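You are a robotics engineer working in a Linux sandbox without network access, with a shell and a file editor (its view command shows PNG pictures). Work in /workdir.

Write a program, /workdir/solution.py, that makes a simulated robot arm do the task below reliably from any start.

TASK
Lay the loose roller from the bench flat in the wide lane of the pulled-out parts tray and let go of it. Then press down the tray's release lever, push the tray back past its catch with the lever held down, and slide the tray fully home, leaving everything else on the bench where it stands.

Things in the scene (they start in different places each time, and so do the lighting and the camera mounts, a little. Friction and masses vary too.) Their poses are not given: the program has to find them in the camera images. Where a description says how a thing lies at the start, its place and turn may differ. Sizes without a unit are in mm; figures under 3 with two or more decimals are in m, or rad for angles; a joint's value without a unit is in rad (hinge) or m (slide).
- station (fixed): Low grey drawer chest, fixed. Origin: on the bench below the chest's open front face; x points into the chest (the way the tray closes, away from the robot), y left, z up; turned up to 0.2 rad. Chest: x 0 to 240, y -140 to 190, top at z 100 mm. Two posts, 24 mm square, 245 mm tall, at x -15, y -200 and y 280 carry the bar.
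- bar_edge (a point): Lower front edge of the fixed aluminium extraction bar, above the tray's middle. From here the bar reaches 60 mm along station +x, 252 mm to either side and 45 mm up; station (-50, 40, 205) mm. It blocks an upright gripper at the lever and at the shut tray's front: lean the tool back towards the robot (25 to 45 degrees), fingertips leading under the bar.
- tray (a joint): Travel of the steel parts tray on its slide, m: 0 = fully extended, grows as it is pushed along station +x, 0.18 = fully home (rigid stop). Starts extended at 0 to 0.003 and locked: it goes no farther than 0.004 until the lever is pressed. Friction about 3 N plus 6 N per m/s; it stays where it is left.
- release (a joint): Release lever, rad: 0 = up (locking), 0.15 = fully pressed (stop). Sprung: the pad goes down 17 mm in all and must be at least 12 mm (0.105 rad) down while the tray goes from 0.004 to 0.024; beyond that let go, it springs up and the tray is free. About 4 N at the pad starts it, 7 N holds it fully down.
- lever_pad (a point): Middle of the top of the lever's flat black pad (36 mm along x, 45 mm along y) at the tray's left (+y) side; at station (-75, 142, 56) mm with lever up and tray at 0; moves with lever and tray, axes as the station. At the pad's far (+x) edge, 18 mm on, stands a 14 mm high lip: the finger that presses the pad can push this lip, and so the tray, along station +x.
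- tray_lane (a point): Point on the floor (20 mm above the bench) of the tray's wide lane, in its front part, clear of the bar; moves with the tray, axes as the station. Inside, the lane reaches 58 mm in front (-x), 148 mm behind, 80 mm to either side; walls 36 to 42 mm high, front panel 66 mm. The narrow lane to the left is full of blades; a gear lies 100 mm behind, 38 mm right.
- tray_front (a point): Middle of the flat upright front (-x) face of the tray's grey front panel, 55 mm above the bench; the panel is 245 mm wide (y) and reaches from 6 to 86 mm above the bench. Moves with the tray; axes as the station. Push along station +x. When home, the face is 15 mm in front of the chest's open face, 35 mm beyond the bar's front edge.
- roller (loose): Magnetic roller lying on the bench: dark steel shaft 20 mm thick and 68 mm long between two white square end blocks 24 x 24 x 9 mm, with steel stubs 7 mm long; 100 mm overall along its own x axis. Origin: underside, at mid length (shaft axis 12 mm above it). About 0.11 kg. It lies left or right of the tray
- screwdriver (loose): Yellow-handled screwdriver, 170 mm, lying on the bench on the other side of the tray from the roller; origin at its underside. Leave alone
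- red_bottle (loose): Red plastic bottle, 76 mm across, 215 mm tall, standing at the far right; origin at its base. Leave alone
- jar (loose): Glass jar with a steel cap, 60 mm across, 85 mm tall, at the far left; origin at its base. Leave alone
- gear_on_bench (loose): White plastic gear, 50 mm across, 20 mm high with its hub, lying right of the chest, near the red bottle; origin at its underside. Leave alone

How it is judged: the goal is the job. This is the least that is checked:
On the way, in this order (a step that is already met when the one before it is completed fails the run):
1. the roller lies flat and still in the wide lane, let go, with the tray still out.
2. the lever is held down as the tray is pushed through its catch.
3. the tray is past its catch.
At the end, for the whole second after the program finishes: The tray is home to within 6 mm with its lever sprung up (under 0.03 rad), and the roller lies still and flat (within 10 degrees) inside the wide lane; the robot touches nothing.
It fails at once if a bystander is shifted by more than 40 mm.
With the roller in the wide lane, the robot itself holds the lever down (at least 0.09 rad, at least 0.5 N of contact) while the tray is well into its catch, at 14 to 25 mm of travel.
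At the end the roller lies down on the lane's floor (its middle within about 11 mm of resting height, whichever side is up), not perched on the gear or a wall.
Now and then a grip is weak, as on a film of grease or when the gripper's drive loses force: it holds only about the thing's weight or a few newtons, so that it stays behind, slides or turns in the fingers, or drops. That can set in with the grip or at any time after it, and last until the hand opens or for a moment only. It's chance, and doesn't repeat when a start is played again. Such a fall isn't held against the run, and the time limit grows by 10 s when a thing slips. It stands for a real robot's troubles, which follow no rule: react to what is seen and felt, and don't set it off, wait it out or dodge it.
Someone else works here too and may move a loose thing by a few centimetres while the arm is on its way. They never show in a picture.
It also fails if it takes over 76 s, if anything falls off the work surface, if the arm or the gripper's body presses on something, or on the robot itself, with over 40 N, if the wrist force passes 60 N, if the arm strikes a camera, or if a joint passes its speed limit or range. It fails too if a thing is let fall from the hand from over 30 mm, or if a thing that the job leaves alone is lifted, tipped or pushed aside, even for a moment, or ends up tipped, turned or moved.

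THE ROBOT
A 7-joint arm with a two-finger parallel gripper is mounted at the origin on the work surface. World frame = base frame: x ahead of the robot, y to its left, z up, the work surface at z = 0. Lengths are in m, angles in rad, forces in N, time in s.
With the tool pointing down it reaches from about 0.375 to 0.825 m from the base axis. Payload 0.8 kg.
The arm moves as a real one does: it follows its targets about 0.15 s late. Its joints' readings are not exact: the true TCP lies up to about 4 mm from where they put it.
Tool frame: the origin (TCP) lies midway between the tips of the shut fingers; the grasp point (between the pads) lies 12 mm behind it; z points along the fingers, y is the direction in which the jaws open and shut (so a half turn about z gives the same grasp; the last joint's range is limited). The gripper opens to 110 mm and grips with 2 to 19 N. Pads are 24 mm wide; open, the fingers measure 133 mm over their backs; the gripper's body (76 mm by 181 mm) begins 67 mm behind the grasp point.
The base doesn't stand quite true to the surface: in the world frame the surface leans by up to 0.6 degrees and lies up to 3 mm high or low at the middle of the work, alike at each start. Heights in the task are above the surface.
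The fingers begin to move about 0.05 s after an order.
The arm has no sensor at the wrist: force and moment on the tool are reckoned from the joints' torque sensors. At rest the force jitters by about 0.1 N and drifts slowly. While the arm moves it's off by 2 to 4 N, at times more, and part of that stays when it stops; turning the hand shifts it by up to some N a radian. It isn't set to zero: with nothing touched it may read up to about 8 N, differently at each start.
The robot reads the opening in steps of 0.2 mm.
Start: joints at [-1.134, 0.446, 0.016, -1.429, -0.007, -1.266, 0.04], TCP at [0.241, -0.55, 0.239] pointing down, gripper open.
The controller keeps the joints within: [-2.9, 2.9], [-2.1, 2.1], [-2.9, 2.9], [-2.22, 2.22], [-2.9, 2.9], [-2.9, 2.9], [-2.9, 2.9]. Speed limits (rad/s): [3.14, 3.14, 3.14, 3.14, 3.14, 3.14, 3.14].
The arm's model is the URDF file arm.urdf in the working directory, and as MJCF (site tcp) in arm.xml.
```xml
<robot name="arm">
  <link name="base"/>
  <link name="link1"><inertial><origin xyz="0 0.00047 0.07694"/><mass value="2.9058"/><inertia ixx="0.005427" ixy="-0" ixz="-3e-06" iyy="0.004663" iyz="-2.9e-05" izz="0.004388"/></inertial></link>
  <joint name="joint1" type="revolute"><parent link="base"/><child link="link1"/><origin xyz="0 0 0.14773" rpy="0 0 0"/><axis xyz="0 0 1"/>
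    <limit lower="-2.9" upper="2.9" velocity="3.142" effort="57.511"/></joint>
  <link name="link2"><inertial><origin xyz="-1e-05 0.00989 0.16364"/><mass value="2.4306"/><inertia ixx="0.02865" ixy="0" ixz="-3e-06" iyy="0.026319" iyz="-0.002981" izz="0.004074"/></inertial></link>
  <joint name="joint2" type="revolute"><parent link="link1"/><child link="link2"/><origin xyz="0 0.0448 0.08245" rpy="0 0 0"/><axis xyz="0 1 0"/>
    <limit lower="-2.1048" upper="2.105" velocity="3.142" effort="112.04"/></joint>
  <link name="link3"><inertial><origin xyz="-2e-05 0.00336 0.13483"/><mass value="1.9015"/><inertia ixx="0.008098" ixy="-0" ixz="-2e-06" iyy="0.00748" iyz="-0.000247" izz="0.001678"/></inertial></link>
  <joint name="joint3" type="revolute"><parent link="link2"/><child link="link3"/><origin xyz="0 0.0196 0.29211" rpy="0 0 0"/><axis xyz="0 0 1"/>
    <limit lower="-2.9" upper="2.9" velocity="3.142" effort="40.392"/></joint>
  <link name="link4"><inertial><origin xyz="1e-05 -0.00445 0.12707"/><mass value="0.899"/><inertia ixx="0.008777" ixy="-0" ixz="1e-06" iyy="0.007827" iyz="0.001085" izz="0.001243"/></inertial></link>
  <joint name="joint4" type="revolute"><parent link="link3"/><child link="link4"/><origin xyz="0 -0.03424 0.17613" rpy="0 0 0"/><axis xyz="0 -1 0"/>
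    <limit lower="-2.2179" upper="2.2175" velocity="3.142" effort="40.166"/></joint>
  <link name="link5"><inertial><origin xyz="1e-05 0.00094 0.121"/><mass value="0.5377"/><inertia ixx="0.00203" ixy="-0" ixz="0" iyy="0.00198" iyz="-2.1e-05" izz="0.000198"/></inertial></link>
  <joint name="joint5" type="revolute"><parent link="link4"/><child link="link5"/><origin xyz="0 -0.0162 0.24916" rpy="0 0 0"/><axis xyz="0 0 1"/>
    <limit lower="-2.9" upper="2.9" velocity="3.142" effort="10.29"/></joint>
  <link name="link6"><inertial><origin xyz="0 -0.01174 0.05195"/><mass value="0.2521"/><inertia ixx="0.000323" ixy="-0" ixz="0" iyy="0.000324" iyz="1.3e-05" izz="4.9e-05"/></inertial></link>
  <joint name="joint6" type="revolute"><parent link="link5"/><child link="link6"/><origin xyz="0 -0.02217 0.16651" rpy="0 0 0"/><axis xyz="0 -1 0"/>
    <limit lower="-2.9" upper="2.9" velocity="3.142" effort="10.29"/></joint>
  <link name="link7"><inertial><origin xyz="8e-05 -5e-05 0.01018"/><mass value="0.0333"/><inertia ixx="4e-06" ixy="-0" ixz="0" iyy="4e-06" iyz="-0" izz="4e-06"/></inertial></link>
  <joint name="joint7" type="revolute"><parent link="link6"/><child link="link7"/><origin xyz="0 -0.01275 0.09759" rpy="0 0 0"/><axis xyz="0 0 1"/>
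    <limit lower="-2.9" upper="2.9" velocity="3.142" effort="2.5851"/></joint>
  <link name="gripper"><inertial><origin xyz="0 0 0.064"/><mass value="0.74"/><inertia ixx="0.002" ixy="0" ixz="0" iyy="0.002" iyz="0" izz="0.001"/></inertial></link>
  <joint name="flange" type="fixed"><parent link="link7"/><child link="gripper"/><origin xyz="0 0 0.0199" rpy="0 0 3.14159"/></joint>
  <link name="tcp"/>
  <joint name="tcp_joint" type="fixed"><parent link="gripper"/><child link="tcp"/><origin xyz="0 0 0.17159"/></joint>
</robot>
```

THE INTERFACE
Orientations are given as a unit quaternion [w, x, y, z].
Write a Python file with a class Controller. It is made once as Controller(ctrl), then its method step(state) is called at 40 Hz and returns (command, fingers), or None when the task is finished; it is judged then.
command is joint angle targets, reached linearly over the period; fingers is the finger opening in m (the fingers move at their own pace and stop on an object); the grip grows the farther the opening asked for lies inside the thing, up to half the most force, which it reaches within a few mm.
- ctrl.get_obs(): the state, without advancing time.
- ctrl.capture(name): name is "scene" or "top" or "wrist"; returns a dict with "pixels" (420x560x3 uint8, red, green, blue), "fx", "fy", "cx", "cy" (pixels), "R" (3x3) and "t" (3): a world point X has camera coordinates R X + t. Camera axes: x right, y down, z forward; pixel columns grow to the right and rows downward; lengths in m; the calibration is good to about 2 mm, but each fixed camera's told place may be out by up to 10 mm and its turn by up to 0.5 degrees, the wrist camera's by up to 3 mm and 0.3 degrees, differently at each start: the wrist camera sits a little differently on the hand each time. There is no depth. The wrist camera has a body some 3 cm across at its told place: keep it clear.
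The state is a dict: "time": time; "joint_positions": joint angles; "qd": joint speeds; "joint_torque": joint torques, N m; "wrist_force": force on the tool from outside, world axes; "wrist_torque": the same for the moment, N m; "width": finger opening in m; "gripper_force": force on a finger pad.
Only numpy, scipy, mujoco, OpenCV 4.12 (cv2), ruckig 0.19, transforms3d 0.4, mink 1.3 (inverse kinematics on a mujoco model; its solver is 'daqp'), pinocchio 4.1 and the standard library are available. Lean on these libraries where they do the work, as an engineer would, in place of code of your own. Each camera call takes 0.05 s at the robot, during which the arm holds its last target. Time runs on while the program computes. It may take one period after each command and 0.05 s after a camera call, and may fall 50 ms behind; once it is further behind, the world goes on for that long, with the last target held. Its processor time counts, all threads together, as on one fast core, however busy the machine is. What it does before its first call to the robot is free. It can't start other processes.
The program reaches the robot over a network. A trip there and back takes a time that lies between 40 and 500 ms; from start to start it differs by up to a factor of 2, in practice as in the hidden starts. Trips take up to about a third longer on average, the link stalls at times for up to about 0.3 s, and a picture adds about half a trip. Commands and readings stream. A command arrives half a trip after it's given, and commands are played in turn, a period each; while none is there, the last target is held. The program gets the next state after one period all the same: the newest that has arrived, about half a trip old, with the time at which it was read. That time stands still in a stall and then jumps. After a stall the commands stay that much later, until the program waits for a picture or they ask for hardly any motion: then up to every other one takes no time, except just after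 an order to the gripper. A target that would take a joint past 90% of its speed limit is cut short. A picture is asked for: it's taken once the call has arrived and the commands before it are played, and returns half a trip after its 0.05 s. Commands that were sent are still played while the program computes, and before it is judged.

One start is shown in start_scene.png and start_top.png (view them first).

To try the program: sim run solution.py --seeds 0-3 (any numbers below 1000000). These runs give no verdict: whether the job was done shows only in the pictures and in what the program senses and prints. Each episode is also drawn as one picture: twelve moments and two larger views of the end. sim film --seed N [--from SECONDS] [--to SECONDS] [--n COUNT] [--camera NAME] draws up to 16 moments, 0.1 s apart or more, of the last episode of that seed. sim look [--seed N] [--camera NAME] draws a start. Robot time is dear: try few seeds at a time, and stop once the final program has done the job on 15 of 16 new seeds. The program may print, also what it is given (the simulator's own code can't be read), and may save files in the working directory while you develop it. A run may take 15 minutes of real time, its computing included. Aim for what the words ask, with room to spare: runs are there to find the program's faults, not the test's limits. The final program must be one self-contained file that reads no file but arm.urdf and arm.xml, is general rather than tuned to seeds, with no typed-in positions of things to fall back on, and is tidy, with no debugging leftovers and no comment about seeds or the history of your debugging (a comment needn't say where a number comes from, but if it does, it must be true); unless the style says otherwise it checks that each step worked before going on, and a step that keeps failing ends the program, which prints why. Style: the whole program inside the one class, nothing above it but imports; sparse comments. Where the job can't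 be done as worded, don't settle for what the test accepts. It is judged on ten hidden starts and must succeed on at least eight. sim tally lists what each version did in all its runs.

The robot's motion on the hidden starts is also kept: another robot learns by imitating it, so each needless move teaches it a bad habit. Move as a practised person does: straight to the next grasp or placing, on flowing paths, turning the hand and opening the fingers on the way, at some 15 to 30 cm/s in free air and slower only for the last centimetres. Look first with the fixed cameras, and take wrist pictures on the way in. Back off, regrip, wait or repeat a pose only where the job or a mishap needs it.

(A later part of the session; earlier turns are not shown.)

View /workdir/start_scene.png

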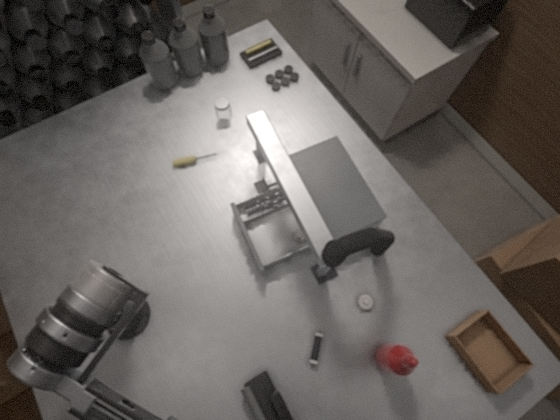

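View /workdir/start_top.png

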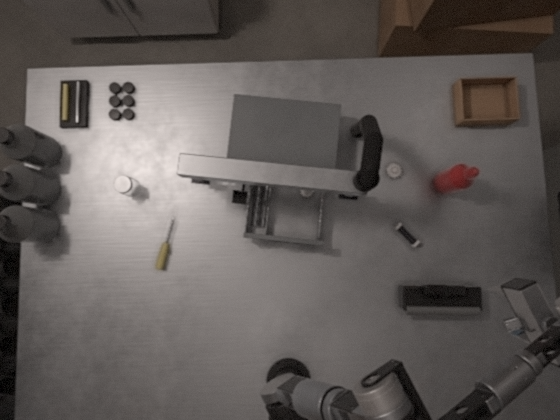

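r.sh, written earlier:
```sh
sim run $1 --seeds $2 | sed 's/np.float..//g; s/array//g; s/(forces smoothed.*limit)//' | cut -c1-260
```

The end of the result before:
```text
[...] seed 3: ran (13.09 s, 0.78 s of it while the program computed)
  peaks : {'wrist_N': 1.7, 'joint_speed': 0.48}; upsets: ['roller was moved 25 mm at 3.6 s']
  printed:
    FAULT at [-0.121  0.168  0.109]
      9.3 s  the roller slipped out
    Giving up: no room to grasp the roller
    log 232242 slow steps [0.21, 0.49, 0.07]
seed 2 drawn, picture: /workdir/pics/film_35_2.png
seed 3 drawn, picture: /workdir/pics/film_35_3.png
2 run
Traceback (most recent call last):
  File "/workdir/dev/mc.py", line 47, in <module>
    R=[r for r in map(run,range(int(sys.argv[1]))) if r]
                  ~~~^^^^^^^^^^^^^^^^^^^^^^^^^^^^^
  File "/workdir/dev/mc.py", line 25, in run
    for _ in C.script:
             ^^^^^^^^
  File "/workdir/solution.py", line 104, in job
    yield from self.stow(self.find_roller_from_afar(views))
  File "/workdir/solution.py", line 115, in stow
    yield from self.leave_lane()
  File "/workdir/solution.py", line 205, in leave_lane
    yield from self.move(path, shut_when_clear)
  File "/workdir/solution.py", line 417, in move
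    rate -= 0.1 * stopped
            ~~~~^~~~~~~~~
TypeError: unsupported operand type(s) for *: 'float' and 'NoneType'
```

```bash
cd /workdir && cat -n solution.py | sed -n 1,380p
```

```bash
cd /workdir && cat -n solution.py | sed -n 380,760p; cat dev/r.sh; cat dev/wrap.py; cat dev/drop2.py
```

```text
     1	import itertools
     2	from collections import deque
     3	
     4	import cv2
     5	import mink
     6	import mujoco
     7	import numpy as np
     8	from scipy.ndimage import convolve1d
     9	from scipy.spatial.transform import Rotation
    10	
    11	
    12	class Controller:
    13	    """Lays the roller in the tray, releases the tray's catch and pushes the tray home.
    14	
    15	    A pose is (x, y, z, yaw, pitch). The hand's pitch is its lean back towards the robot; at
    16	    yaw 0 its camera is on the robot's side, where it stays clear of the bar.
    17	    A box is (x0, x1, y0, y1, z0, z1) in the frame of the station, the roller or the tool.
    18	    """
    19	
    20	    FIXED = 1e-3 * np.array([
    21	        (0, 240, -140, 190, 0, 100),        # chest
    22	        (-50, 10, -212, 292, 205, 250),     # bar
    23	        (-27, -3, -212, -188, 5, 205),      # posts
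    24	        (-27, -3, 268, 292, 5, 205),
    25	        (-35, 35, -230, -170, 0, 5),        # their feet
    26	        (-35, 35, 250, 310, 0, 5)])
    27	    TRAY = 1e-3 * np.array([
    28	        (-195, -183, -128, 117, 6, 86),     # front panel
    29	        (-196, -195, -51, 39, 55, 75),      # its label
    30	        (-183, 26, -114, -111, 14, 62),     # walls
    31	        (-183, 26, 48, 51, 20, 56),
    32	        (-183, 26, 112, 115, 14, 62),
    33	        (-183, 26, -111, 112, 14, 20),      # floor
    34	        (-93, -57, 119.5, 164.5, 53, 56),   # lever pad
    35	        (-57, -54, 119.5, 164.5, 56, 70)])  # its lip
    36	    BODY = 1e-3 * np.array([
    37	        (-23, 23, -91, 91, -172, -93),      # gripper body
    38	        (-57, -23, -16, 16, -103, -85),     # housing on its face
    39	        (-43, -23, -16, 16, -123, -103),
    40	        (23, 96, -13, 23, -168, -132),      # camera and bracket
    41	        (-25, 25, -25, 25, -290, -172)])    # wrist
    42	    BLOCKS = 1e-3 * np.array([(-42.5, -34, -11.6, 11.6, -11.6, 11.6), (34, 42.5, -11.6, 11.6, -11.6, 11.6)])
    43	    SHAFT = 1e-3 * np.array([(-34, 34, -7, 7, -7, 7)])
    44	
    45	    # Place and turn of the wrist camera in the tool frame.
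    46	    CAMERA = (0.0784, 0.0054, -0.1505), Rotation.from_euler('YZ', (-0.2951, np.pi / 2)).as_matrix()
    47	
    48	    LANE = (-0.183, 0.023, -0.111, 0.048)
    49	    FLOOR, BLADES = 0.020, 0.047
    50	    SPOT = (-0.105, -0.026)     # where the roller is laid
    51	    PAD = (-0.075, 0.142, 0.056)
    52	    LIP, FRONT, HOME = -0.057, -0.195, 0.180
    53	    AXIS = 0.012        # height of the roller's axis over what it lies on
    54	    PUSH = 0.036        # travel given to the tray with the lever down
    55	    TIP = 0.012         # half the width of a fingertip
    56	    BITE = 0.008        # how far the TCP goes past the shaft's axis
    57	    OPEN, GRIP = 0.050, 0.008
    58	    SEEN = 0.17         # edge agreement from which the roller counts as seen
    59	    DT = 0.025
    60	    FAST, TURN = 0.27, 1.5      # m/s in free air; rad/s of the hand and of any joint
    61	
    62	    def __init__(self, ctrl):
    63	        cv2.setNumThreads(1)
    64	        self.ctrl = ctrl
    65	        model = mujoco.MjModel.from_xml_path('arm.xml')
    66	        model.jnt_range[:] = np.clip(model.jnt_range * 0.989, -2.75, 2.75)
    67	        self.arm = mink.Configuration(model)
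    68	        self.tool_task = mink.FrameTask('tcp', 'site', 10.0, 1.0)
    69	        self.posture_task = mink.PostureTask(model, [0.02, 0.02, 0.1, 0.02, 0.08, 0.02, 0.1])
    70	        self.limits = [mink.ConfigurationLimit(model)]
    71	        self.hand_points = self.box_edges(self.BODY, 0.015)[0]
    72	
    73	        self.state = ctrl.get_obs()
    74	        self.q = np.array(self.state['joint_positions'])
    75	        position, turn = self.tool(self.q)
    76	        self.pose = np.array([*position, np.arctan2(-turn[1, 0], -turn[0, 0]) % (2 * np.pi), 0])
    77	        self.fingers = self.state['width']
    78	        self.side = None    # which way the wrist is wound to bring its camera round
    79	        self.station = self.bottle = None
    80	        self.held = self.above = None
    81	        self.travel = 0.0
    82	        self.script = self.job()
    83	
    84	    def step(self, state):
    85	        self.state = state
    86	        try:
    87	            next(self.script)
    88	        except StopIteration:
    89	            return None
    90	        except RuntimeError as reason:
    91	            print(f'Giving up: {reason}')
    92	            return None
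    93	        return self.q, self.fingers
    94	
    95	    def say(self, text):
    96	        print(f"{self.state['time']:5.1f} s  {text}")
    97	
    98	    # The job
    99	
   100	    def job(self):
   101	        views = self.look('top'), self.look('scene')
   102	        self.find_station(*views)
   103	        self.find_bottle(views[0])
   104	        yield from self.stow(self.find_roller_from_afar(views))
   105	        self.say('the roller lies in the lane')
   106	        lift = yield from self.unlatch()
   107	        self.say('the tray is past its catch')
   108	        yield from self.push_home(lift)
   109	        self.say(f'the tray is home, seen at {1e3 * self.travel:.0f} mm')
   110	
   111	    def stow(self, roller):
   112	        for _ in range(5):
   113	            placed = (yield from self.pick(roller)) and (yield from self.place())
   114	            if placed:
   115	                yield from self.leave_lane()
   116	            view = self.look('wrist')
   117	            self.refit_station(view)
   118	            roller = self.find_roller_again(view, placed)
   119	            if self.in_lane(roller):
   120	                return
   121	        raise RuntimeError('could not get the roller into the lane')
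   122	
   123	    def pick(self, roller):
   124	        grasp, above, self.fingers = self.plan_grasp(roller)
   125	        yield from self.move(self.route(self.pose, above))
   126	        roller = self.find_roller_near(self.look('wrist'), roller)
   127	        if roller is None:
   128	            self.say('the roller is not where it was')
   129	            return False
   130	        grasp, self.above, self.fingers = self.plan_grasp(roller)
   131	        self.held = roller
   132	        if abs(grasp[3] - self.pose[3]) > 0.8:
   133	            yield from self.move(self.route(self.pose, self.above))
   134	        near = self.backed_off(grasp, 0.035 if self.perched(roller) else 0.025)
   135	        bump = self.force_guard((0, 0, 1), 8, lambda p: p[2] < near[2] + 0.01)
   136	        yield from self.move([(near, 0.18), (grasp, 0.025 if self.perched(roller) else 0.05)], bump)
   137	        if self.pose[2] > grasp[2] + 0.008:
   138	            self.say('the fingers came down on something')
   139	        elif (yield from self.grip(bump)):
   140	            return True
   141	        yield from self.move([(self.backed_off(self.pose, 0.02), 0.10), (self.above, 0.18)])
   142	        return False
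   143	
   144	    def grip(self, bump):
   145	        def firm():
   146	            return self.state['width'] < 0.0228 and self.state['gripper_force'] > 5
   147	
   148	        opening = self.fingers
   149	        for _ in range(2):
   150	            yield from self.set_fingers(self.GRIP, lambda: firm() or self.empty() or bump())
   151	            if bump():
   152	                yield from self.move([(np.r_[self.pose[:2], self.tcp()[2] + 0.002, self.pose[3:]], 0.05)], blend=0.1)
   153	                yield from self.wait(firm, 1.0)
   154	            on_shaft = 0.017 < self.state['width'] < 0.0228
   155	            if on_shaft and firm():
   156	                return True
   157	            self.say('the grip is weak' if on_shaft else 'the fingers missed the shaft')
   158	            yield from self.set_fingers(opening, lambda: self.state['width'] > opening - 0.006)
   159	            if not on_shaft:
   160	                break
   161	        return False
   162	
   163	    def place(self):
   164	        lean = np.clip(self.pose[4] - self.held[4] * np.cos(self.pose[3] - self.held[3]), 0, 0.3)
   165	        over = self.at(self.SPOT[0] - 0.019, self.SPOT[1], 0.115, lean)
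   166	        lift = [(self.backed_off(self.pose, 0.015), 0.10), (self.above, 0.22)]
   167	        yield from self.move(lift + self.route(self.above, over), self.dropped, coast=True)
   168	        view = None if self.dropped() else self.look('wrist')
   169	        if self.dropped():
   170	            self.say('the roller slipped out')
   171	            yield from self.set_fingers(self.OPEN, lambda: self.state['width'] > self.OPEN - 0.005)
   172	            return False
   173	
   174	        self.refit_station(view)
   175	        slide, tilt = self.roller_in_hand(view, over[4] - lean)
   176	        rest = self.at(self.SPOT[0] - min(slide, 0.01), self.SPOT[1], self.FLOOR + self.AXIS - self.BITE - 0.002, lean)
   177	        # A roller that has turned in the fingers lands on its low end and pivots flat about it.
   178	        arm = 0.043 - slide * np.sign(tilt)
   179	        arc = [self.shifted(rest, -np.sign(tilt) * arm * (1 - np.cos(a)), 0, arm * np.sin(a))
   180	               for a in np.arange(abs(tilt), 0.15, -0.3)] + [rest]
   181	        near = self.shifted(arc[0], 0, 0, 0.018)
   182	        bump = self.force_guard((0, 0, 1), 10, lambda p: p[2] < near[2])
   183	        yield from self.move([(near, 0.18)] + [(pose, 0.05) for pose in arc], lambda: bump() or self.empty())
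   184	        yield from self.set_fingers(0.042, lambda: self.state['width'] > 0.03)
   185	        return True
   186	
   187	    def lever_pose(self, x, z):
   188	        """Pose with the fingertips' front corner at x and their lowest corner at z."""
   189	        pose = self.at(x - self.TIP, self.PAD[1], z + 0.005, 0.55)
   190	        return self.at(x - self.TIP * np.cos(pose[4]), self.PAD[1], z + self.TIP * np.sin(pose[4]), pose[4])
   191	
   192	    def lookout(self):
   193	        """Pose on the way to the lever that shows both the lane and the pad."""
   194	        return self.at(-0.112, 0.110, 0.112, 0.40)
   195	
   196	    def leave_lane(self):
   197	        x, y, z = self.to_local(self.station, self.pose[:3])
   198	        clear = self.at(min(x, -0.118), y + 0.01, max(z + 0.02, 0.095), self.pose[4])
   199	
   200	        def shut_when_clear():
   201	            if self.tcp()[2] > clear[2] - 0.03:
   202	                self.fingers = 0.0
   203	
   204	        path = [(self.shifted(self.pose, 0, 0, 0.02), 0.12), (clear, 0.22), (self.lookout(), self.FAST)]
   205	        yield from self.move(path, shut_when_clear)
   206	
   207	    def unlatch(self):
   208	        """Pushes the tray through its catch; returns the legs that then take the hand off the pad."""
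   209	        self.fingers = 0.0
   210	        if np.linalg.norm(self.pose[:3] - self.lookout()[:3]) > 0.03:
   211	            yield from self.move(self.route(self.pose, self.lookout()))
   212	            self.refit_station(self.look('wrist'))
   213	        for _ in range(3):
   214	            through = yield from self.press_and_push()
   215	            # Straight up off the pad, or the fingers would drag the tray back.
   216	            lift = [(self.shifted(self.pose, 0, 0, 0.026), 0.10)]
   217	            if through:
   218	                self.travel = self.PUSH
   219	                return lift
   220	            self.say('the push through the catch did not feel right')
   221	            yield from self.move(lift + [(self.lookout(), 0.18)])
   222	            view = self.look('wrist')
   223	            self.travel = max(0.0, self.tray_travel(view))
   224	            self.refit_station(view)
   225	            if self.travel > 0.027:
   226	                return []
   227	        raise RuntimeError('the tray does not pass its catch')
   228	
   229	    def press_and_push(self):
   230	        x, low = self.LIP + self.travel - 0.008, self.PAD[2] - 0.018
   231	        near, pressed = self.lever_pose(x - 0.002, self.PAD[2] + 0.012), self.lever_pose(x, low)
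   232	        stop = self.force_guard((0, 0, 1), 11, lambda p: p[2] < near[2] - 0.004)
   233	        path = [(near, 0.18), (pressed, 0.05), (self.shifted(pressed, 0, 0, -0.010), 0.015)]
   234	        felt = yield from self.move(path, stop, blend=0.3)
   235	        short = self.tcp()[2] - pressed[2]
   236	        if not felt or short > 0.007:
   237	            return False
   238	        low += short - 0.001
   239	        jam = self.force_guard(-self.rot(self.station)[:, 0], 20, lambda p: True)
   240	        path = [(self.lever_pose(x + 0.001, low), 0.05), (self.lever_pose(self.LIP + self.PUSH, low), 0.07)]
   241	        if (yield from self.move(path, jam, blend=0.25)):
   242	            return False
   243	        return (yield from self.wait(lambda: np.linalg.norm((self.tcp() - self.pose[:3])[:2]) < 0.005, 0.8))
   244	
   245	    def front_pose(self, travel, y=0.088, z=0.056):
   246	        """Pose with the fingertips' front corner where the panel's face is at this travel."""
   247	        x = self.FRONT + travel
   248	        yaw, lean = self.at(x - self.TIP, y, z, np.interp(travel, (0, self.HOME), (0.25, 0.64)))[3:]
   249	        lead = self.TIP * np.cos(lean) + 0.008 * abs(np.sin(yaw - self.station[3])) + 0.002
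   250	        return self.at(x - lead, y, z - self.TIP * np.sin(lean), lean)
   251	
   252	    def push_home(self, lift):
   253	        path = lift + [(self.front_pose(self.travel + 0.02, 0.158, 0.074), 0.22),   # round the panel's end
   254	                       (self.front_pose(self.travel - 0.028, 0.145, 0.064), 0.18),
   255	                       (self.front_pose(self.travel - 0.022, 0.095), 0.18),
   256	                       (self.front_pose(self.travel + 0.006), 0.09)]
   257	        forward = self.rot(self.station)[:, 0]
   258	        home = self.front_pose(self.HOME)[:3] @ forward
   259	        for _ in range(3):
   260	            stages = np.linspace(min(self.travel, 0.15), self.HOME - 0.022, 4)[1:]
   261	            path += [(self.front_pose(travel), 0.16) for travel in stages]
   262	            path += [(self.front_pose(self.HOME - 0.006), 0.05), (self.front_pose(self.HOME + 0.009), 0.013)]
   263	            level = self.state['wrist_force'][:2]
   264	            stop = self.force_guard(-forward, 7, lambda p: p @ forward > home - 0.015)
   265	            felt = yield from self.move(
   266	                path, lambda: stop() or np.linalg.norm(self.state['wrist_force'][:2] - level) > 22, blend=0.35)
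   267	            short = home - self.tcp() @ forward
   268	            yield from self.move([(self.shifted(self.pose, -0.045, 0, 0.012), 0.15)], blend=0.2)
   269	            if short > 0.03:
   270	                raise RuntimeError('the hand met something well before the tray was home')
   271	            self.travel = self.tray_travel(self.look('wrist'))
   272	            if felt and (short < 0.005 or self.travel > self.HOME - 0.005):
   273	                return
   274	            self.say('the tray is not home yet')
   275	            path = []
   276	        raise RuntimeError('the tray does not go home')
   277	
   278	    # Feeling
   279	
   280	    def force_guard(self, direction, limit, active):
   281	        """Test for a rise in force, against its level just before the TCP entered the active zone."""
   282	        level = deque([self.state['wrist_force'] @ direction], 8)
   283	
   284	        def test():
   285	            force = self.state['wrist_force'] @ direction
   286	            if active(self.tcp()):
   287	                return force - np.mean(level) > limit
   288	            level.append(force)
   289	            return False
   290	        return test
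   291	
   292	    def empty(self):
   293	        return self.state['width'] < 0.015
   294	
   295	    def dropped(self):
   296	        """Reopens the fingers once the roller is lost; true when the hand is then high enough to look."""
   297	        if self.empty():
   298	            self.fingers = self.OPEN
   299	        return self.fingers == self.OPEN and self.tcp()[2] > min(self.above[2], 0.11) - 0.02
   300	
   301	    def wait(self, done, seconds):
   302	        for _ in range(round(seconds / self.DT)):
   303	            if done():
   304	                return True
   305	            yield
   306	        return False
   307	
   308	    def set_fingers(self, opening, done):
   309	        self.fingers = opening
   310	        yield from self.wait(done, 1.2)
   311	
   312	    # Frames
   313	
   314	    @staticmethod
   315	    def rot(poses):
   316	        return Rotation.from_euler('ZY', np.asarray(poses)[..., 3:5] * (1, -1)).as_matrix()
   317	
   318	    def tool_rot(self, poses):
   319	        return self.rot(poses) * (-1, 1, -1)
   320	
   321	    def to_world(self, pose, points):
   322	        return np.asarray(points) @ self.rot(pose).T + pose[:3]
   323	
   324	    def to_local(self, pose, points):
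   325	        return (np.asarray(points) - pose[:3]) @ self.rot(pose)
   326	
   327	    def at(self, x, y, z, lean, side=None):
   328	        """Hand pose at a point of the station: square to it, or nearly if the wrist runs out of turn."""
   329	        side = side or self.side
   330	        position = self.to_world(self.station, (x, y, z))
   331	        yaw = self.station[3] + np.pi * (1 - side)
   332	        roll = side * (np.arctan2(position[1], position[0]) + np.pi - yaw)
   333	        relief = np.clip(roll - np.interp(lean, (0.25, 0.55), (2.95, np.pi)), 0, 0.3)
   334	        return self.leaned([*position, yaw + side * relief, lean])
   335	
   336	    def shifted(self, pose, *offset):
   337	        return pose + np.r_[self.rot(self.station) @ offset, 0, 0]
   338	
   339	    def backed_off(self, pose, distance):
   340	        return pose - np.r_[distance * self.tool_rot(pose)[:, 2], 0, 0]
   341	
   342	    def cramp(self, poses):
   343	        """How much nearer the wrist is to the shoulder than the elbow can fold for."""
   344	        wrist = poses[..., :3] - 0.289 * self.tool_rot(poses)[..., 2]
   345	        return np.where(poses[..., 3] > np.pi, 0.429, 0.410) - np.linalg.norm(wrist - (0, 0, 0.23), axis=-1)
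   346	
   347	    def leaned(self, poses):
   348	        """The poses, leaning as asked or less if the elbow needs it."""
   349	        poses = np.array(poses)
   350	        for _ in range(4):
   351	            cramp = self.cramp(poses)
   352	            slope = (self.cramp(poses + (0, 0, 0, 0, 0.01)) - cramp) / 0.01
   353	            poses[..., 4] -= np.maximum(cramp, 0) * np.maximum(slope, 0) / (slope ** 2 + 0.01)
   354	        return poses
   355	
   356	    def tool(self, q):
   357	        self.arm.update(q)
   358	        return self.arm.data.site_xpos[0].copy(), self.arm.data.site_xmat[0].reshape(3, 3).copy()
   359	
   360	    def tcp(self):
   361	        return self.tool(self.state['joint_positions'])[0]
   362	
   363	    # Moving
   364	
   365	    def solve(self, pose, seed=None, rounds=20):
   366	        """Joints for a pose, and how far they miss it. The forearm takes the turn the last joint can't."""
   367	        bearing = np.arctan2(pose[1], pose[0])
   368	        roll = bearing + np.pi - pose[3]
   369	        last = roll / (1 + (roll / 2.75) ** 6) ** (1 / 6)
   370	        posture = np.array([bearing, 0.5, 0, -1.9, roll - last, -0.5, last])
   371	        self.arm.update(posture if seed is None else seed)
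   372	        self.posture_task.set_target(posture)
   373	        self.tool_task.set_target(mink.SE3.from_rotation_and_translation(
   374	            mink.SO3.from_matrix(self.tool_rot(pose)), pose[:3]))
   375	        for _ in range(rounds):
   376	            dq = mink.solve_ik(self.arm, [self.tool_task, self.posture_task], 1.0, 'daqp', 0.01, limits=self.limits)
   377	            self.arm.integrate_inplace(dq / max(1, np.abs(dq).max() / 0.4), 1.0)
   378	            if np.abs(dq).max() < 3e-4:
   379	                break
   380	        return self.arm.q.copy(), np.linalg.norm(self.tool_task.compute_error(self.arm) * self.tool_task.cost)
```

```text
   380	        return self.arm.q.copy(), np.linalg.norm(self.tool_task.compute_error(self.arm) * self.tool_task.cost)
   381	
   382	    def plan(self, path, blend):
   383	        """Rows of pose and joints, a period apart, along (pose, speed) legs with rounded corners."""
   384	        rows, times, start = [np.r_[self.pose, self.q]], [0.0], self.pose
   385	        for end, speed in path:
   386	            length = np.linalg.norm(end[:3] - start[:3])
   387	            count = 1 + int(max(length / 0.015, np.abs(end[3:] - start[3:]).max() / 0.08))
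   388	            for pose in self.leaned(np.linspace(start, end, count + 1)[1:]):
   389	                q, miss = self.solve(pose, rows[-1][5:], 6)
   390	                if miss > 0.2:
   391	                    raise RuntimeError('the path leaves the reach of the arm')
   392	                rows.append(np.r_[pose, q])
   393	                turn = np.abs(rows[-1] - rows[-2])[3:].max()
   394	                times.append(times[-1] + max(length / count / speed, turn / self.TURN, 1e-6))
   395	            start = end
   396	        half = max(1, round(blend / self.DT / 2))
   397	        ticks = np.arange(1 - half, times[-1] / self.DT + half) * self.DT
   398	        rows = np.stack([np.interp(ticks, times, column) for column in np.transpose(rows)], 1)
   399	        window = np.hanning(2 * half + 1)
   400	        return convolve1d(rows, window / window.sum(), axis=0, mode='nearest')
   401	
   402	    def move(self, path, stop=None, blend=0.45, coast=False):
   403	        """Follows a path; returns True if the stop test ended it, at once or coasting to rest."""
   404	        rows = self.plan(path, blend)
   405	        index, rate, stopped = 0.0, 1.0, False
   406	        while index <= len(rows) - 1 and rate > 0:
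   407	            k = int(index)
   408	            self.pose, self.q = np.split(rows[k] + index % 1 * (rows[min(k + 1, len(rows) - 1)] - rows[k]), [5])
   409	            yield
   410	            stopped = stopped or (stop is not None and stop())
   411	            if stopped and not coast:
   412	                # The targets run ahead of the arm: take them back to where it is.
   413	                self.q = self.q + np.clip(self.state['joint_positions'] - self.q, -0.04, 0.04)
   414	                self.pose = np.r_[self.tool(self.q)[0], self.pose[3:]]
   415	                yield
   416	                break
   417	            rate -= 0.1 * stopped
   418	            index += rate
   419	        return stopped
   420	
   421	    @staticmethod
   422	    def jaws(opening):
   423	        """Boxes of the fingertips, the fingers and the carriages they ride on."""
   424	        w = opening / 2
   425	        left = np.array([(-0.012, 0.012, w, w + 0.008, -0.032, 0),
   426	                         (-0.012, 0.012, w, w + 0.016, -0.079, -0.032),
   427	                         (-0.014, 0.014, w, w + 0.040, -0.093, -0.079)])
   428	        return np.vstack([left, left[:, [0, 1, 3, 2, 4, 5]] * (1, 1, -1, -1, 1, 1)])
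   429	
   430	    def clearance(self, poses, opening, carrying=False):
   431	        """Least distance from the hand at these poses to the station and the bottle."""
   432	        poses = np.atleast_2d(poses)
   433	        load = [(-0.05, 0.05, -0.014, 0.014, -0.035, 0.005)] if carrying else []
   434	        hand = np.vstack([self.hand_points, self.box_edges(np.vstack([self.jaws(opening), *load]), 0.012)[0]])
   435	        points = (hand @ self.tool_rot(poses).transpose(0, 2, 1) + poses[:, None, :3]).reshape(-1, 3)
   436	        local = self.to_local(self.station, points).astype(np.float32)
   437	        gaps = []
   438	        for box in np.vstack([self.FIXED[:4], self.TRAY[[0, 2, 3, 4, 6, 7]]]).astype(np.float32):
   439	            outside = np.maximum(np.maximum(box[0::2] - local, local - box[1::2]), 0)
   440	            gaps.append(np.sqrt(np.einsum('ij,ij->i', outside, outside).min()))
   441	        if self.bottle is not None:
   442	            gaps.append(np.hypot(np.maximum(np.hypot(*(points[:, :2] - self.bottle).T) - 0.045, 0),
   443	                                 np.maximum(points[:, 2] - 0.215, 0)).min())
   444	        return min(gaps)
   445	
   446	    def route(self, start, end):
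   447	        """Legs from start to end: direct, or bowed away from the station if that is too close."""
   448	        opening, carrying = max(self.fingers, 0.02), self.fingers == self.GRIP
   449	        wanted = np.clip(self.clearance([start, end], opening, carrying) - 0.004, 0.001, 0.03)
   450	        options = []
   451	        for (back, up), share in [((0, 0), 0.5), *itertools.product(
   452	                ((0.03, 0.01), (0, 0.04), (0.06, 0.02), (0.10, 0.04)), (0.5, 0.2, 0.8, 0, 1))]:
   453	            via = self.shifted(start + share * (end - start), -back, 0, up)
   454	            if abs(end[3] - start[3]) > 1:      # a turning hand can't lean out of the elbow's way: stay high
   455	                via[2] += 2 * max(0, self.cramp(via * (1, 1, 1, 1, 0)) + 0.04)
   456	            poses = self.leaned(np.vstack([np.linspace(start, via, 6 + round(20 * share)),
   457	                                           np.linspace(via, end, 26 - round(20 * share))]))
   458	            options.append((self.clearance(poses, opening, carrying), via))
   459	            if options[-1][0] >= wanted:
   460	                break
   461	        gap, via = max(options, key=lambda option: option[0])
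   462	        if gap <= 0:
   463	            raise RuntimeError('no free way for the hand')
   464	        return [(via, self.FAST), (end, self.FAST)]
   465	
   466	    def grasps(self, roller, side):
   467	        """Reachable grasps with the wrist wound to one side, as (cost, pose), cheapest first."""
   468	        spot = self.at(*self.SPOT, self.FLOOR, 0.28, side)
   469	        lever = self.at(*self.PAD, 0.5, side)
   470	        later = [self.solve(pose)[0] for pose in (spot, lever)]
   471	        bearing = np.arctan2(roller[1], roller[0])
   472	        options = []
   473	        for flip, share in itertools.product(range(-2, 5), (1, 0.5, 0)):
   474	            yaw = roller[3] + flip * np.pi
   475	            if -0.7 < side * (bearing + np.pi - yaw) < 3.8:
   476	                grasp = self.leaned([*roller[:3], yaw, share * spot[4] + roller[4] * (-1) ** flip])
   477	                grasp = self.backed_off(grasp, -self.BITE)
   478	                q, miss = self.solve(grasp)
   479	                cost = np.linalg.norm(np.diff([self.q, q, *later], axis=0), axis=1).sum()
   480	                cost += 0.25 * (abs(yaw - self.pose[3]) + abs(spot[3] - yaw)) - 8 * lever[4]
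   481	                if miss < 0.04:
   482	                    options.append((cost + 2 * (np.cos(yaw - bearing) < 0) + 1 - share, grasp))
   483	        return sorted(options, key=lambda option: option[0])
   484	
   485	    def plan_grasp(self, roller):
   486	        """The grasp, a pose above it and the opening, with room for the hand and little joint travel."""
   487	        choices = {side: self.grasps(roller, side) for side in ([self.side] if self.side else (1, -1))}
   488	        for side in sorted(filter(choices.get, choices), key=lambda side: choices[side][0][0]):
   489	            best = (np.inf,)
   490	            for (cost, grasp), back, opening in itertools.product(choices[side], (0, 0.04, 0.08), (self.OPEN, 0.032)):
   491	                cost += 10 * back + 60 * (self.OPEN - opening)
   492	                if cost < best[0]:
   493	                    above = self.leaned(self.shifted(self.backed_off(grasp, 0.10), -back, 0, 0))
   494	                    gap = self.clearance([grasp, *np.linspace(self.backed_off(grasp, 0.03), above, 4)], opening)
   495	                    cost += 250 * max(0, 0.018 - gap)
   496	                    if gap > 0 and cost < best[0]:
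   497	                        best = cost, grasp, above, opening
   498	            if best[0] < np.inf:
   499	                self.side = side
   500	                return best[1:]
   501	        raise RuntimeError('no room to grasp the roller')
   502	
   503	    # Seeing
   504	
   505	    @staticmethod
   506	    def project(view, points):
   507	        p = points @ view['R'].T + view['t']
   508	        return p[..., :2] / np.maximum(p[..., 2:], 0.01) * (view['fx'], view['fy']) + (view['cx'], view['cy'])
   509	
   510	    def look(self, camera):
   511	        view = dict(self.ctrl.capture(camera))
   512	        self.state = self.ctrl.get_obs()
   513	        view['R'], view['t'] = np.array(view['R']), np.array(view['t'])
   514	        view['eye'] = -view['R'].T @ view['t']
   515	        grey = cv2.cvtColor(view['pixels'], cv2.COLOR_RGB2GRAY).astype(np.float32)
   516	        view['grey'] = grey = cv2.GaussianBlur(np.log(grey + 20), (0, 0), 0.7)
   517	        gx, gy = (cv2.Sobel(grey, cv2.CV_32F, *d, scale=0.125) for d in ((1, 0), (0, 1)))
   518	        # Edge directions as doubled angles: blind to polarity, and noise averages out.
   519	        norm = gx * gx + gy * gy + 0.035 ** 2
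   520	        view['edges'] = {0: cv2.merge([(gx * gx - gy * gy) / norm, 2 * gx * gy / norm])}
   521	        if camera == 'wrist':
   522	            turn = (self.CAMERA[1] @ view['R']).T
   523	            view['tool'] = view['eye'] - turn @ self.CAMERA[0], turn
   524	            self.blank_hand(view)
   525	        return view
   526	
   527	    def blank_hand(self, view):
   528	        position, turn = view['tool']
   529	        for box in self.jaws(self.state['width']):
   530	            corners = np.array(list(itertools.product(*(box.reshape(3, 2) + (-0.001, 0.001)))))
   531	            pixel = self.project(view, corners @ turn.T + position).astype(np.int32)
   532	            cv2.fillConvexPoly(view['edges'][0], cv2.convexHull(pixel), (0, 0))
   533	        view['edges'][0][pixel[:, 1].min():] = 0    # from the carriages down it is all gripper
   534	
   535	    @staticmethod
   536	    def edge_field(view, blur):
   537	        fields = view['edges']
   538	        if blur not in fields:
   539	            surround = cv2.blur(fields[0], (int(4 * blur) * 2 + 5,) * 2)
   540	            fields[blur] = cv2.GaussianBlur(fields[0], (0, 0), blur) - 0.5 * surround
   541	        return fields[blur]
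   542	
   543	    @staticmethod
   544	    def box_edges(boxes, spacing):
   545	        """Points along the boxes' edges, and the edges' directions."""
   546	        points, tangents = [], []
   547	        for box in boxes.reshape(-1, 3, 2):
   548	            for axis, (low, high) in enumerate(box):
   549	                n = round((high - low) / spacing)
   550	                along = low + (np.arange(n) + 0.5) * (high - low) / max(n, 1)
   551	                points += itertools.product(*[along if k == axis else box[k] for k in range(3)])
   552	                tangents += [axis] * (4 * n)
   553	        return np.array(points), np.eye(3)[tangents]
   554	
   555	    @staticmethod
   556	    def visible(points, eye, boxes):
   557	        ray = (eye - points + 1e-9)[:, None]
   558	        a = (boxes[:, 0::2] + 3e-4 - points[:, None]) / ray
   559	        b = (boxes[:, 1::2] - 3e-4 - points[:, None]) / ray
   560	        enter, leave = np.minimum(a, b).max(2), np.maximum(a, b).min(2)
   561	        return ~((enter < leave) & (leave > 0) & (enter < 1)).any(1)
   562	
   563	    def station_outline(self, view, pose, spacing, travel=0.0, tray_only=False):
   564	        tray = self.TRAY + (travel, travel, 0, 0, 0, 0)
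   565	        boxes = np.vstack([self.FIXED, tray])
   566	        points, tangents = self.box_edges(tray if tray_only else boxes, spacing)
   567	        pixel = self.project(view, self.to_world(pose, points))
   568	        keep = ((pixel > 0) & (pixel < view['grey'].shape[::-1])).all(1)
   569	        keep[keep] = self.visible(points[keep], self.to_local(pose, view['eye']), boxes)
   570	        return points[keep], tangents[keep]
   571	
   572	    def roller_outline(self, view, pose):
   573	        eye = self.to_local(pose, view['eye'])
   574	        x, up = np.array([1.0, 0, 0]), eye * (0, 1, 1) / np.hypot(*eye[1:])
   575	        side = np.cross(up, x)
   576	        shaft = np.linspace(-0.032, 0.032, 16)[:, None] * x
   577	        angle = np.linspace(-1.2, 1.2, 9)[:, None]
   578	        rim, rim_tangents = np.cos(angle) * up + np.sin(angle) * side, np.cos(angle) * side - np.sin(angle) * up
   579	        points, tangents = self.box_edges(self.BLOCKS, 0.005)
   580	        for k in (-1, 1):
   581	            points = np.vstack([points, shaft + k * 0.01 * side, 0.01 * rim + k * 0.0335 * x])
   582	            tangents = np.vstack([tangents, np.tile(x, (len(shaft), 1)), rim_tangents])
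   583	        keep = self.visible(points, eye, np.vstack([self.BLOCKS, self.SHAFT]))
   584	        return points[keep], tangents[keep]
   585	
   586	    def match(self, view, outline, poses, blur):
   587	        """Mean agreement of an outline with the picture's edges, for each pose."""
   588	        if len(outline[0]) == 0:
   589	            return np.zeros(len(poses))
   590	        points, tangents = (a.astype(np.float32).T for a in outline)
   591	        turn = (view['R'] @ self.rot(poses)).astype(np.float32)
   592	        p = turn @ points + (poses[:, :3] @ view['R'].T + view['t']).astype(np.float32)[:, :, None]
   593	        d = turn @ tangents
   594	        depth = np.maximum(p[:, 2], 0.01)
   595	        x, y = p[:, 0] / depth, p[:, 1] / depth
   596	        dx, dy = d[:, 0] - x * d[:, 2], d[:, 1] - y * d[:, 2]
   597	        field = cv2.remap(self.edge_field(view, blur), x * float(view['fx']) + float(view['cx']),
   598	                          y * float(view['fy']) + float(view['cy']), cv2.INTER_LINEAR)
   599	        agree = (field[..., 0] * (dy * dy - dx * dx) - field[..., 1] * 2 * dx * dy) / (dx * dx + dy * dy + 0.01)
   600	        return agree.mean(1)
   601	
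   602	    def climb(self, view, outline, pose, steps, blurs):
   603	        """Pattern search along the rows of steps, which are halved from one blur to the next."""
   604	        moves = np.array(list(itertools.product((0, -1, 1), repeat=len(steps)))) @ steps
   605	        for blur in blurs:
   606	            for _ in range(6):
   607	                scores = self.match(view, outline, pose + moves, blur)
   608	                best = scores.argmax()
   609	                pose = pose + moves[best]
   610	                if best == 0:
   611	                    break
   612	            moves = moves / 2
   613	        return pose, scores[best]
   614	
   615	    @staticmethod
   616	    def grid(pose, reach, step):
   617	        offsets = np.arange(-round(reach / step), round(reach / step) + 1) * step
   618	        return pose + np.pad(np.stack(np.meshgrid(offsets, offsets), -1).reshape(-1, 2), ((0, 0), (0, 3)))
   619	
   620	    def find_station(self, top, scene):
   621	        steps = np.diag([0.005, 0.005, 0, 0.015, 0])[[0, 1, 3]]
   622	        poses = np.array([(x, y, 0, 0, 0) for x in np.arange(0.5, 0.8, 0.009) for y in np.arange(-0.3, 0.3, 0.009)])
   623	        outline = self.station_outline(top, poses.mean(0), 0.035)
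   624	        found = []
   625	        for yaw in np.linspace(-0.2, 0.2, 9):
   626	            poses[:, 3] = yaw
   627	            scores = self.match(top, outline, poses, 1.6)
   628	            found.append((scores.max(), poses[scores.argmax()].copy()))
   629	        fits = [self.climb(top, self.station_outline(top, p, 0.015), p, steps, (1.6, 0.8, 0.8))
   630	                for _, p in sorted(found, key=lambda f: -f[0])[:4]]
   631	        pose, score = max(fits, key=lambda f: f[1])
   632	        if score < 0.15:
   633	            raise RuntimeError('the station is not to be seen')
   634	        outline = self.station_outline(scene, pose, 0.015)
   635	        poses = self.grid(pose, 0.03, 0.005)
   636	        other, score = self.climb(scene, outline, poses[self.match(scene, outline, poses, 1.6).argmax()],
   637	                                  steps, (1.6, 0.8, 0.8))
   638	        self.station = (pose + other) / 2 if score > 0.15 else pose
   639	
   640	    def refit_station(self, view):
   641	        outline = self.station_outline(view, self.station, 0.012, self.travel)
   642	        poses = self.grid(self.station, 0.018, 0.003)
   643	        scores = self.match(view, outline, poses, 2.5)
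   644	        steps = np.diag([0.002, 0.002, 0.002, 0.008, 0])[:4]
   645	        fits = [self.climb(view, outline, p, steps, (2.5, 1.2, 1.2))
   646	                for p in (self.station, poses[scores.argmax()])]
   647	        pose, score = max(fits, key=lambda f: f[1])
   648	        if score > 0.1 and len(outline[0]) > 220:
   649	            self.station = pose
   650	
   651	    def tray_travel(self, view):
   652	        forward = np.r_[self.rot(self.station)[:, 0], 0, 0]
   653	        fits = []
   654	        for travel in np.arange(0, 0.19, 0.02):
   655	            outline = self.station_outline(view, self.station, 0.006, travel, tray_only=True)
   656	            shifts = np.arange(-0.01, 0.01, 0.001)
   657	            scores = self.match(view, outline, self.station + shifts[:, None] * forward, 2.5)
   658	            fits.append((scores.max() * np.sqrt(len(outline[0])), travel + shifts[scores.argmax()]))
   659	        return max(fits)[1]
   660	
   661	    def find_bottle(self, view):
   662	        red, green, blue = cv2.blur(view['pixels'], (3, 3)).astype(np.float32).transpose(2, 0, 1)
   663	        mask = ((red > 1.8 * green + 5) & (green < 1.25 * blue)).astype(np.uint8)
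   664	        count, _, stats, centres = cv2.connectedComponentsWithStats(mask)
   665	        if count > 1:
   666	            u, v = centres[1 + stats[1:, cv2.CC_STAT_AREA].argmax()]
   667	            ray = view['R'].T @ ((u - view['cx']) / view['fx'], (v - view['cy']) / view['fy'], 1)
   668	            self.bottle = (view['eye'] + ray * (0.10 - view['eye'][2]) / ray[2])[:2]
   669	
   670	    def roller_guesses(self, view, centre, reach, height):
   671	        """Places at one height where a dark shaft runs between two bright blocks, best first."""
   672	        xs, ys = (np.arange(c - r, c + r, 0.003) for c, r in zip(centre, reach))
   673	        plane = np.stack(np.meshgrid(xs, ys, [height], indexing='ij'), -1)[:, :, 0]
   674	        pixel = self.project(view, plane).astype(np.float32)
   675	        flat = cv2.remap(view['grey'], pixel, None, cv2.INTER_LINEAR, borderMode=cv2.BORDER_REPLICATE)
   676	        padded = np.pad(cv2.GaussianBlur(flat, (0, 0), 0.7), 16, mode='edge')
   677	
   678	        def mean(yaw, us, vs):
   679	            c, s = np.cos(yaw) / 3, np.sin(yaw) / 3
   680	            shifts = [(16 + round(u * c - v * s), 16 + round(u * s + v * c)) for u in us for v in vs]
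   681	            return sum(padded[i:i + len(xs), j:j + len(ys)] for i, j in shifts) / len(shifts)
   682	
   683	        yaws, scores = np.arange(-9, 9) * np.pi / 18, []
   684	        for yaw in yaws:
   685	            shaft = np.maximum(*(mean(yaw, (12 * k, 24 * k), (-5, 0, 5)) for k in (-1, 1)))
   686	            ends = np.minimum(*(mean(yaw, (39 * k,), (-7, 0, 7)) for k in (-1, 1)))
   687	            sides = np.minimum(*(mean(yaw, (-22, 0, 22), (17 * k,)) for k in (-1, 1)))
   688	            scores.append(np.minimum(ends - shaft, 0.3 * (ends - shaft) + np.maximum(sides - shaft, 0)))
   689	        best, which = np.max(scores, 0), np.argmax(scores, 0)
   690	        peaks = map(tuple, np.argwhere((best == cv2.dilate(best, np.ones((5, 5)))) & (best > 0.05)))
   691	        return [(best[k], np.array([*plane[k], yaws[which[k]], 0])) for k in sorted(peaks, key=lambda k: -best[k])]
   692	
   693	    def on_open_bench(self, poses):
   694	        x, y, _ = self.to_local(self.station, poses[..., :3]).T
   695	        return ~((x > -0.205) & (np.abs(y) < 0.125) | (x > -0.04) & (y > -0.235) & (y < 0.315))
   696	
   697	    def find_roller_from_afar(self, views):
   698	        steps = np.diag([0.002, 0.002, 0, 0.06, 0])[[0, 1, 3]]
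   699	        boxes = np.vstack([self.FIXED, self.TRAY])
   700	        for view in views:
   701	            eye, fits = self.to_local(self.station, view['eye']), []
   702	            for contrast, pose in self.roller_guesses(view, (0.5, 0), (0.25, 0.6), self.station[2] + self.AXIS)[:40]:
   703	                in_sight = self.visible(self.to_local(self.station, pose[None, :3]), eye, boxes)[0]
   704	                if in_sight and self.on_open_bench(pose) and len(fits) < 6:
   705	                    pose, score = self.climb(view, self.roller_outline(view, pose), pose, steps, (0.8, 0.8))
   706	                    fits.append((contrast * score, pose))
   707	            score, pose = max(fits, key=lambda fit: fit[0], default=(0, None))
   708	            if score > 0.07:
   709	                return pose
   710	        raise RuntimeError('the roller is not to be seen')
   711	
   712	    def contrast(self, view, poses):
   713	        """From 0 to 1: how much brighter the roller's blocks would be than its shaft."""
   714	        blocks = list(itertools.product((-0.0385, 0.0385), (-0.006, 0.006), [0.012]))
   715	        shaft = list(itertools.product((-0.02, -0.007, 0.007, 0.02), (-0.004, 0.004), [0.004]))
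   716	        points = np.array(blocks + shaft) @ self.rot(poses).transpose(0, 2, 1) + poses[:, None, :3]
   717	        grey = cv2.remap(view['grey'], self.project(view, points).astype(np.float32), None,
   718	                         cv2.INTER_LINEAR, borderMode=cv2.BORDER_REPLICATE)
   719	        return np.clip((grey[:, :4].mean(1) - np.median(grey[:, 4:], 1)) / 0.45, 0, 1)
   720	
   721	    def fit_roller(self, view, pose, free=False):
   722	        """Refines a pose to (score, pose); if free, its height and tilt too."""
   723	        steps = np.diag([0.002, 0.002, 0, 0.05, 0.10])
   724	        ray = view['eye'] - pose[:3]
   725	        steps[2, :3] = 0.006 * ray / np.linalg.norm(ray)
   726	        points, tangents = self.roller_outline(view, pose)
   727	        seen = self.visible(self.to_local(self.station, self.to_world(pose, points)),
   728	                            self.to_local(self.station, view['eye']), np.vstack([self.FIXED, self.TRAY[:5]]))
   729	        pose, score = self.climb(view, (points[seen], tangents[seen]), pose,
   730	                                 steps if free else steps[[0, 1, 3]], (2.5, 1.2, 1.2))
   731	        # Blades and walls mimic the shaft's long edges, so the cross edges must agree too.
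   732	        across = seen & (tangents[:, 0] == 0)
   733	        score = min(score, self.match(view, (points[across], tangents[across]), pose[None], 1.2)[0])
   734	        return score * seen.mean() * self.contrast(view, pose[None])[0], pose
   735	
   736	    def search_roller(self, view, poses, turn, free=False):
   737	        """Best (score, pose) of the roller among these places, turned by up to turn either way."""
   738	        middle, poses, found = poses.mean(0), poses.copy(), []
   739	        for yaw in middle[3] + np.arange(-turn, turn + 0.01, 0.13):
   740	            poses[:, 3] = yaw
   741	            outline = [part[::2] for part in self.roller_outline(view, np.r_[middle[:3], yaw, middle[4]])]
   742	            scores = self.match(view, outline, poses, 2.5)
   743	            best = np.argsort(-scores)[:60]
   744	            scores = scores[best] * (0.2 + self.contrast(view, poses[best]))
   745	            found.append((scores.max(), poses[best[scores.argmax()]].copy()))
   746	        fits = [self.fit_roller(view, pose, free) for _, pose in sorted(found, key=lambda f: -f[0])[:3]]
   747	        return max(fits, key=lambda f: f[0])
   748	
   749	    def places(self, x0, x1, y0, y1, z):
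   750	        """A grid of poses over a rectangle of the station's frame."""
   751	        points = np.stack(np.meshgrid(np.arange(x0, x1, 0.0045), np.arange(y0, y1, 0.0045), [z]), -1).reshape(-1, 3)
   752	        return np.c_[self.to_world(self.station, points), np.tile(self.station[3:], (len(points), 1))]
   753	
   754	    def find_roller_near(self, view, roller):
   755	        score, pose = self.search_roller(view, self.grid(roller, 0.06, 0.0045), 0.78, free=roller[4] != 0)
   756	        pose[2] = max(pose[2], self.station[2] + self.AXIS)
   757	        return pose if score > self.SEEN else None
   758	
   759	    def perched(self, roller):
   760	        return roller[2] - self.station[2] > 0.018 or roller[4] != 0
sim run $1 --seeds $2 | sed 's/np.float..//g; s/array//g; s/(forces smoothed.*limit)//' | cut -c1-260
import sys,pickle,time,os,traceback; sys.path.insert(0,'/workdir')
import numpy as np, solution
np.set_printoptions(linewidth=250,suppress=True)
class Proxy:
    def __init__(s,c): s.c=c; s.pics=[]; s.owner=None
    def get_obs(s): return s.c.get_obs()
    def capture(s,n):
        v=s.c.capture(n); o=s.owner
        s.pics.append(dict(name=n,view=v,obs=s.c.get_obs(),station=o.station,pose=o.pose,travel=o.travel,k=len(o.log),side=o.side)); return v
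class Controller(solution.Controller):
    def __init__(s,c):
        s.log=[]; p=Proxy(c); p.owner=s; super().__init__(p)
    def fault(s): pass
    def step(s,st):
        t=time.process_time()
        try: r=super().step(st)
        except Exception: traceback.print_exc(file=sys.stdout); r=None
        s.log.append((dict(st),s.q.copy(),s.fingers,s.pose.copy(),time.process_time()-t))
        if r is None:
            c=s.ctrl.pics[0]['view']; key='%d'%(abs(c['t'][0]*1e6+c['t'][1]*1e7)%1e6)
            pickle.dump((s.log,s.ctrl.pics),open('/workdir/data/r%s.pkl'%key,'wb')); print('log',key,'slow steps',[round(l[4],2) for l in s.log if l[4]>.05])
            return None
        return s.fault() or r
import sys; sys.path.insert(0,'/workdir/dev')
import wrap, numpy as np
class Controller(wrap.Controller):
    n=0; trig=None
    def fault(s):
        if s.fingers==s.GRIP and s.n==0:
            l=s.to_local(s.station,s.tcp())
            if s.trig is None: s.trig=.20 if l[1]>0 else .16
            if l[2]>.03 and abs(l[1]+.026)<s.trig: s.n=1; print('FAULT at',l.round(3))
        if 0<s.n<8: s.n+=1; return s.q,.026
```

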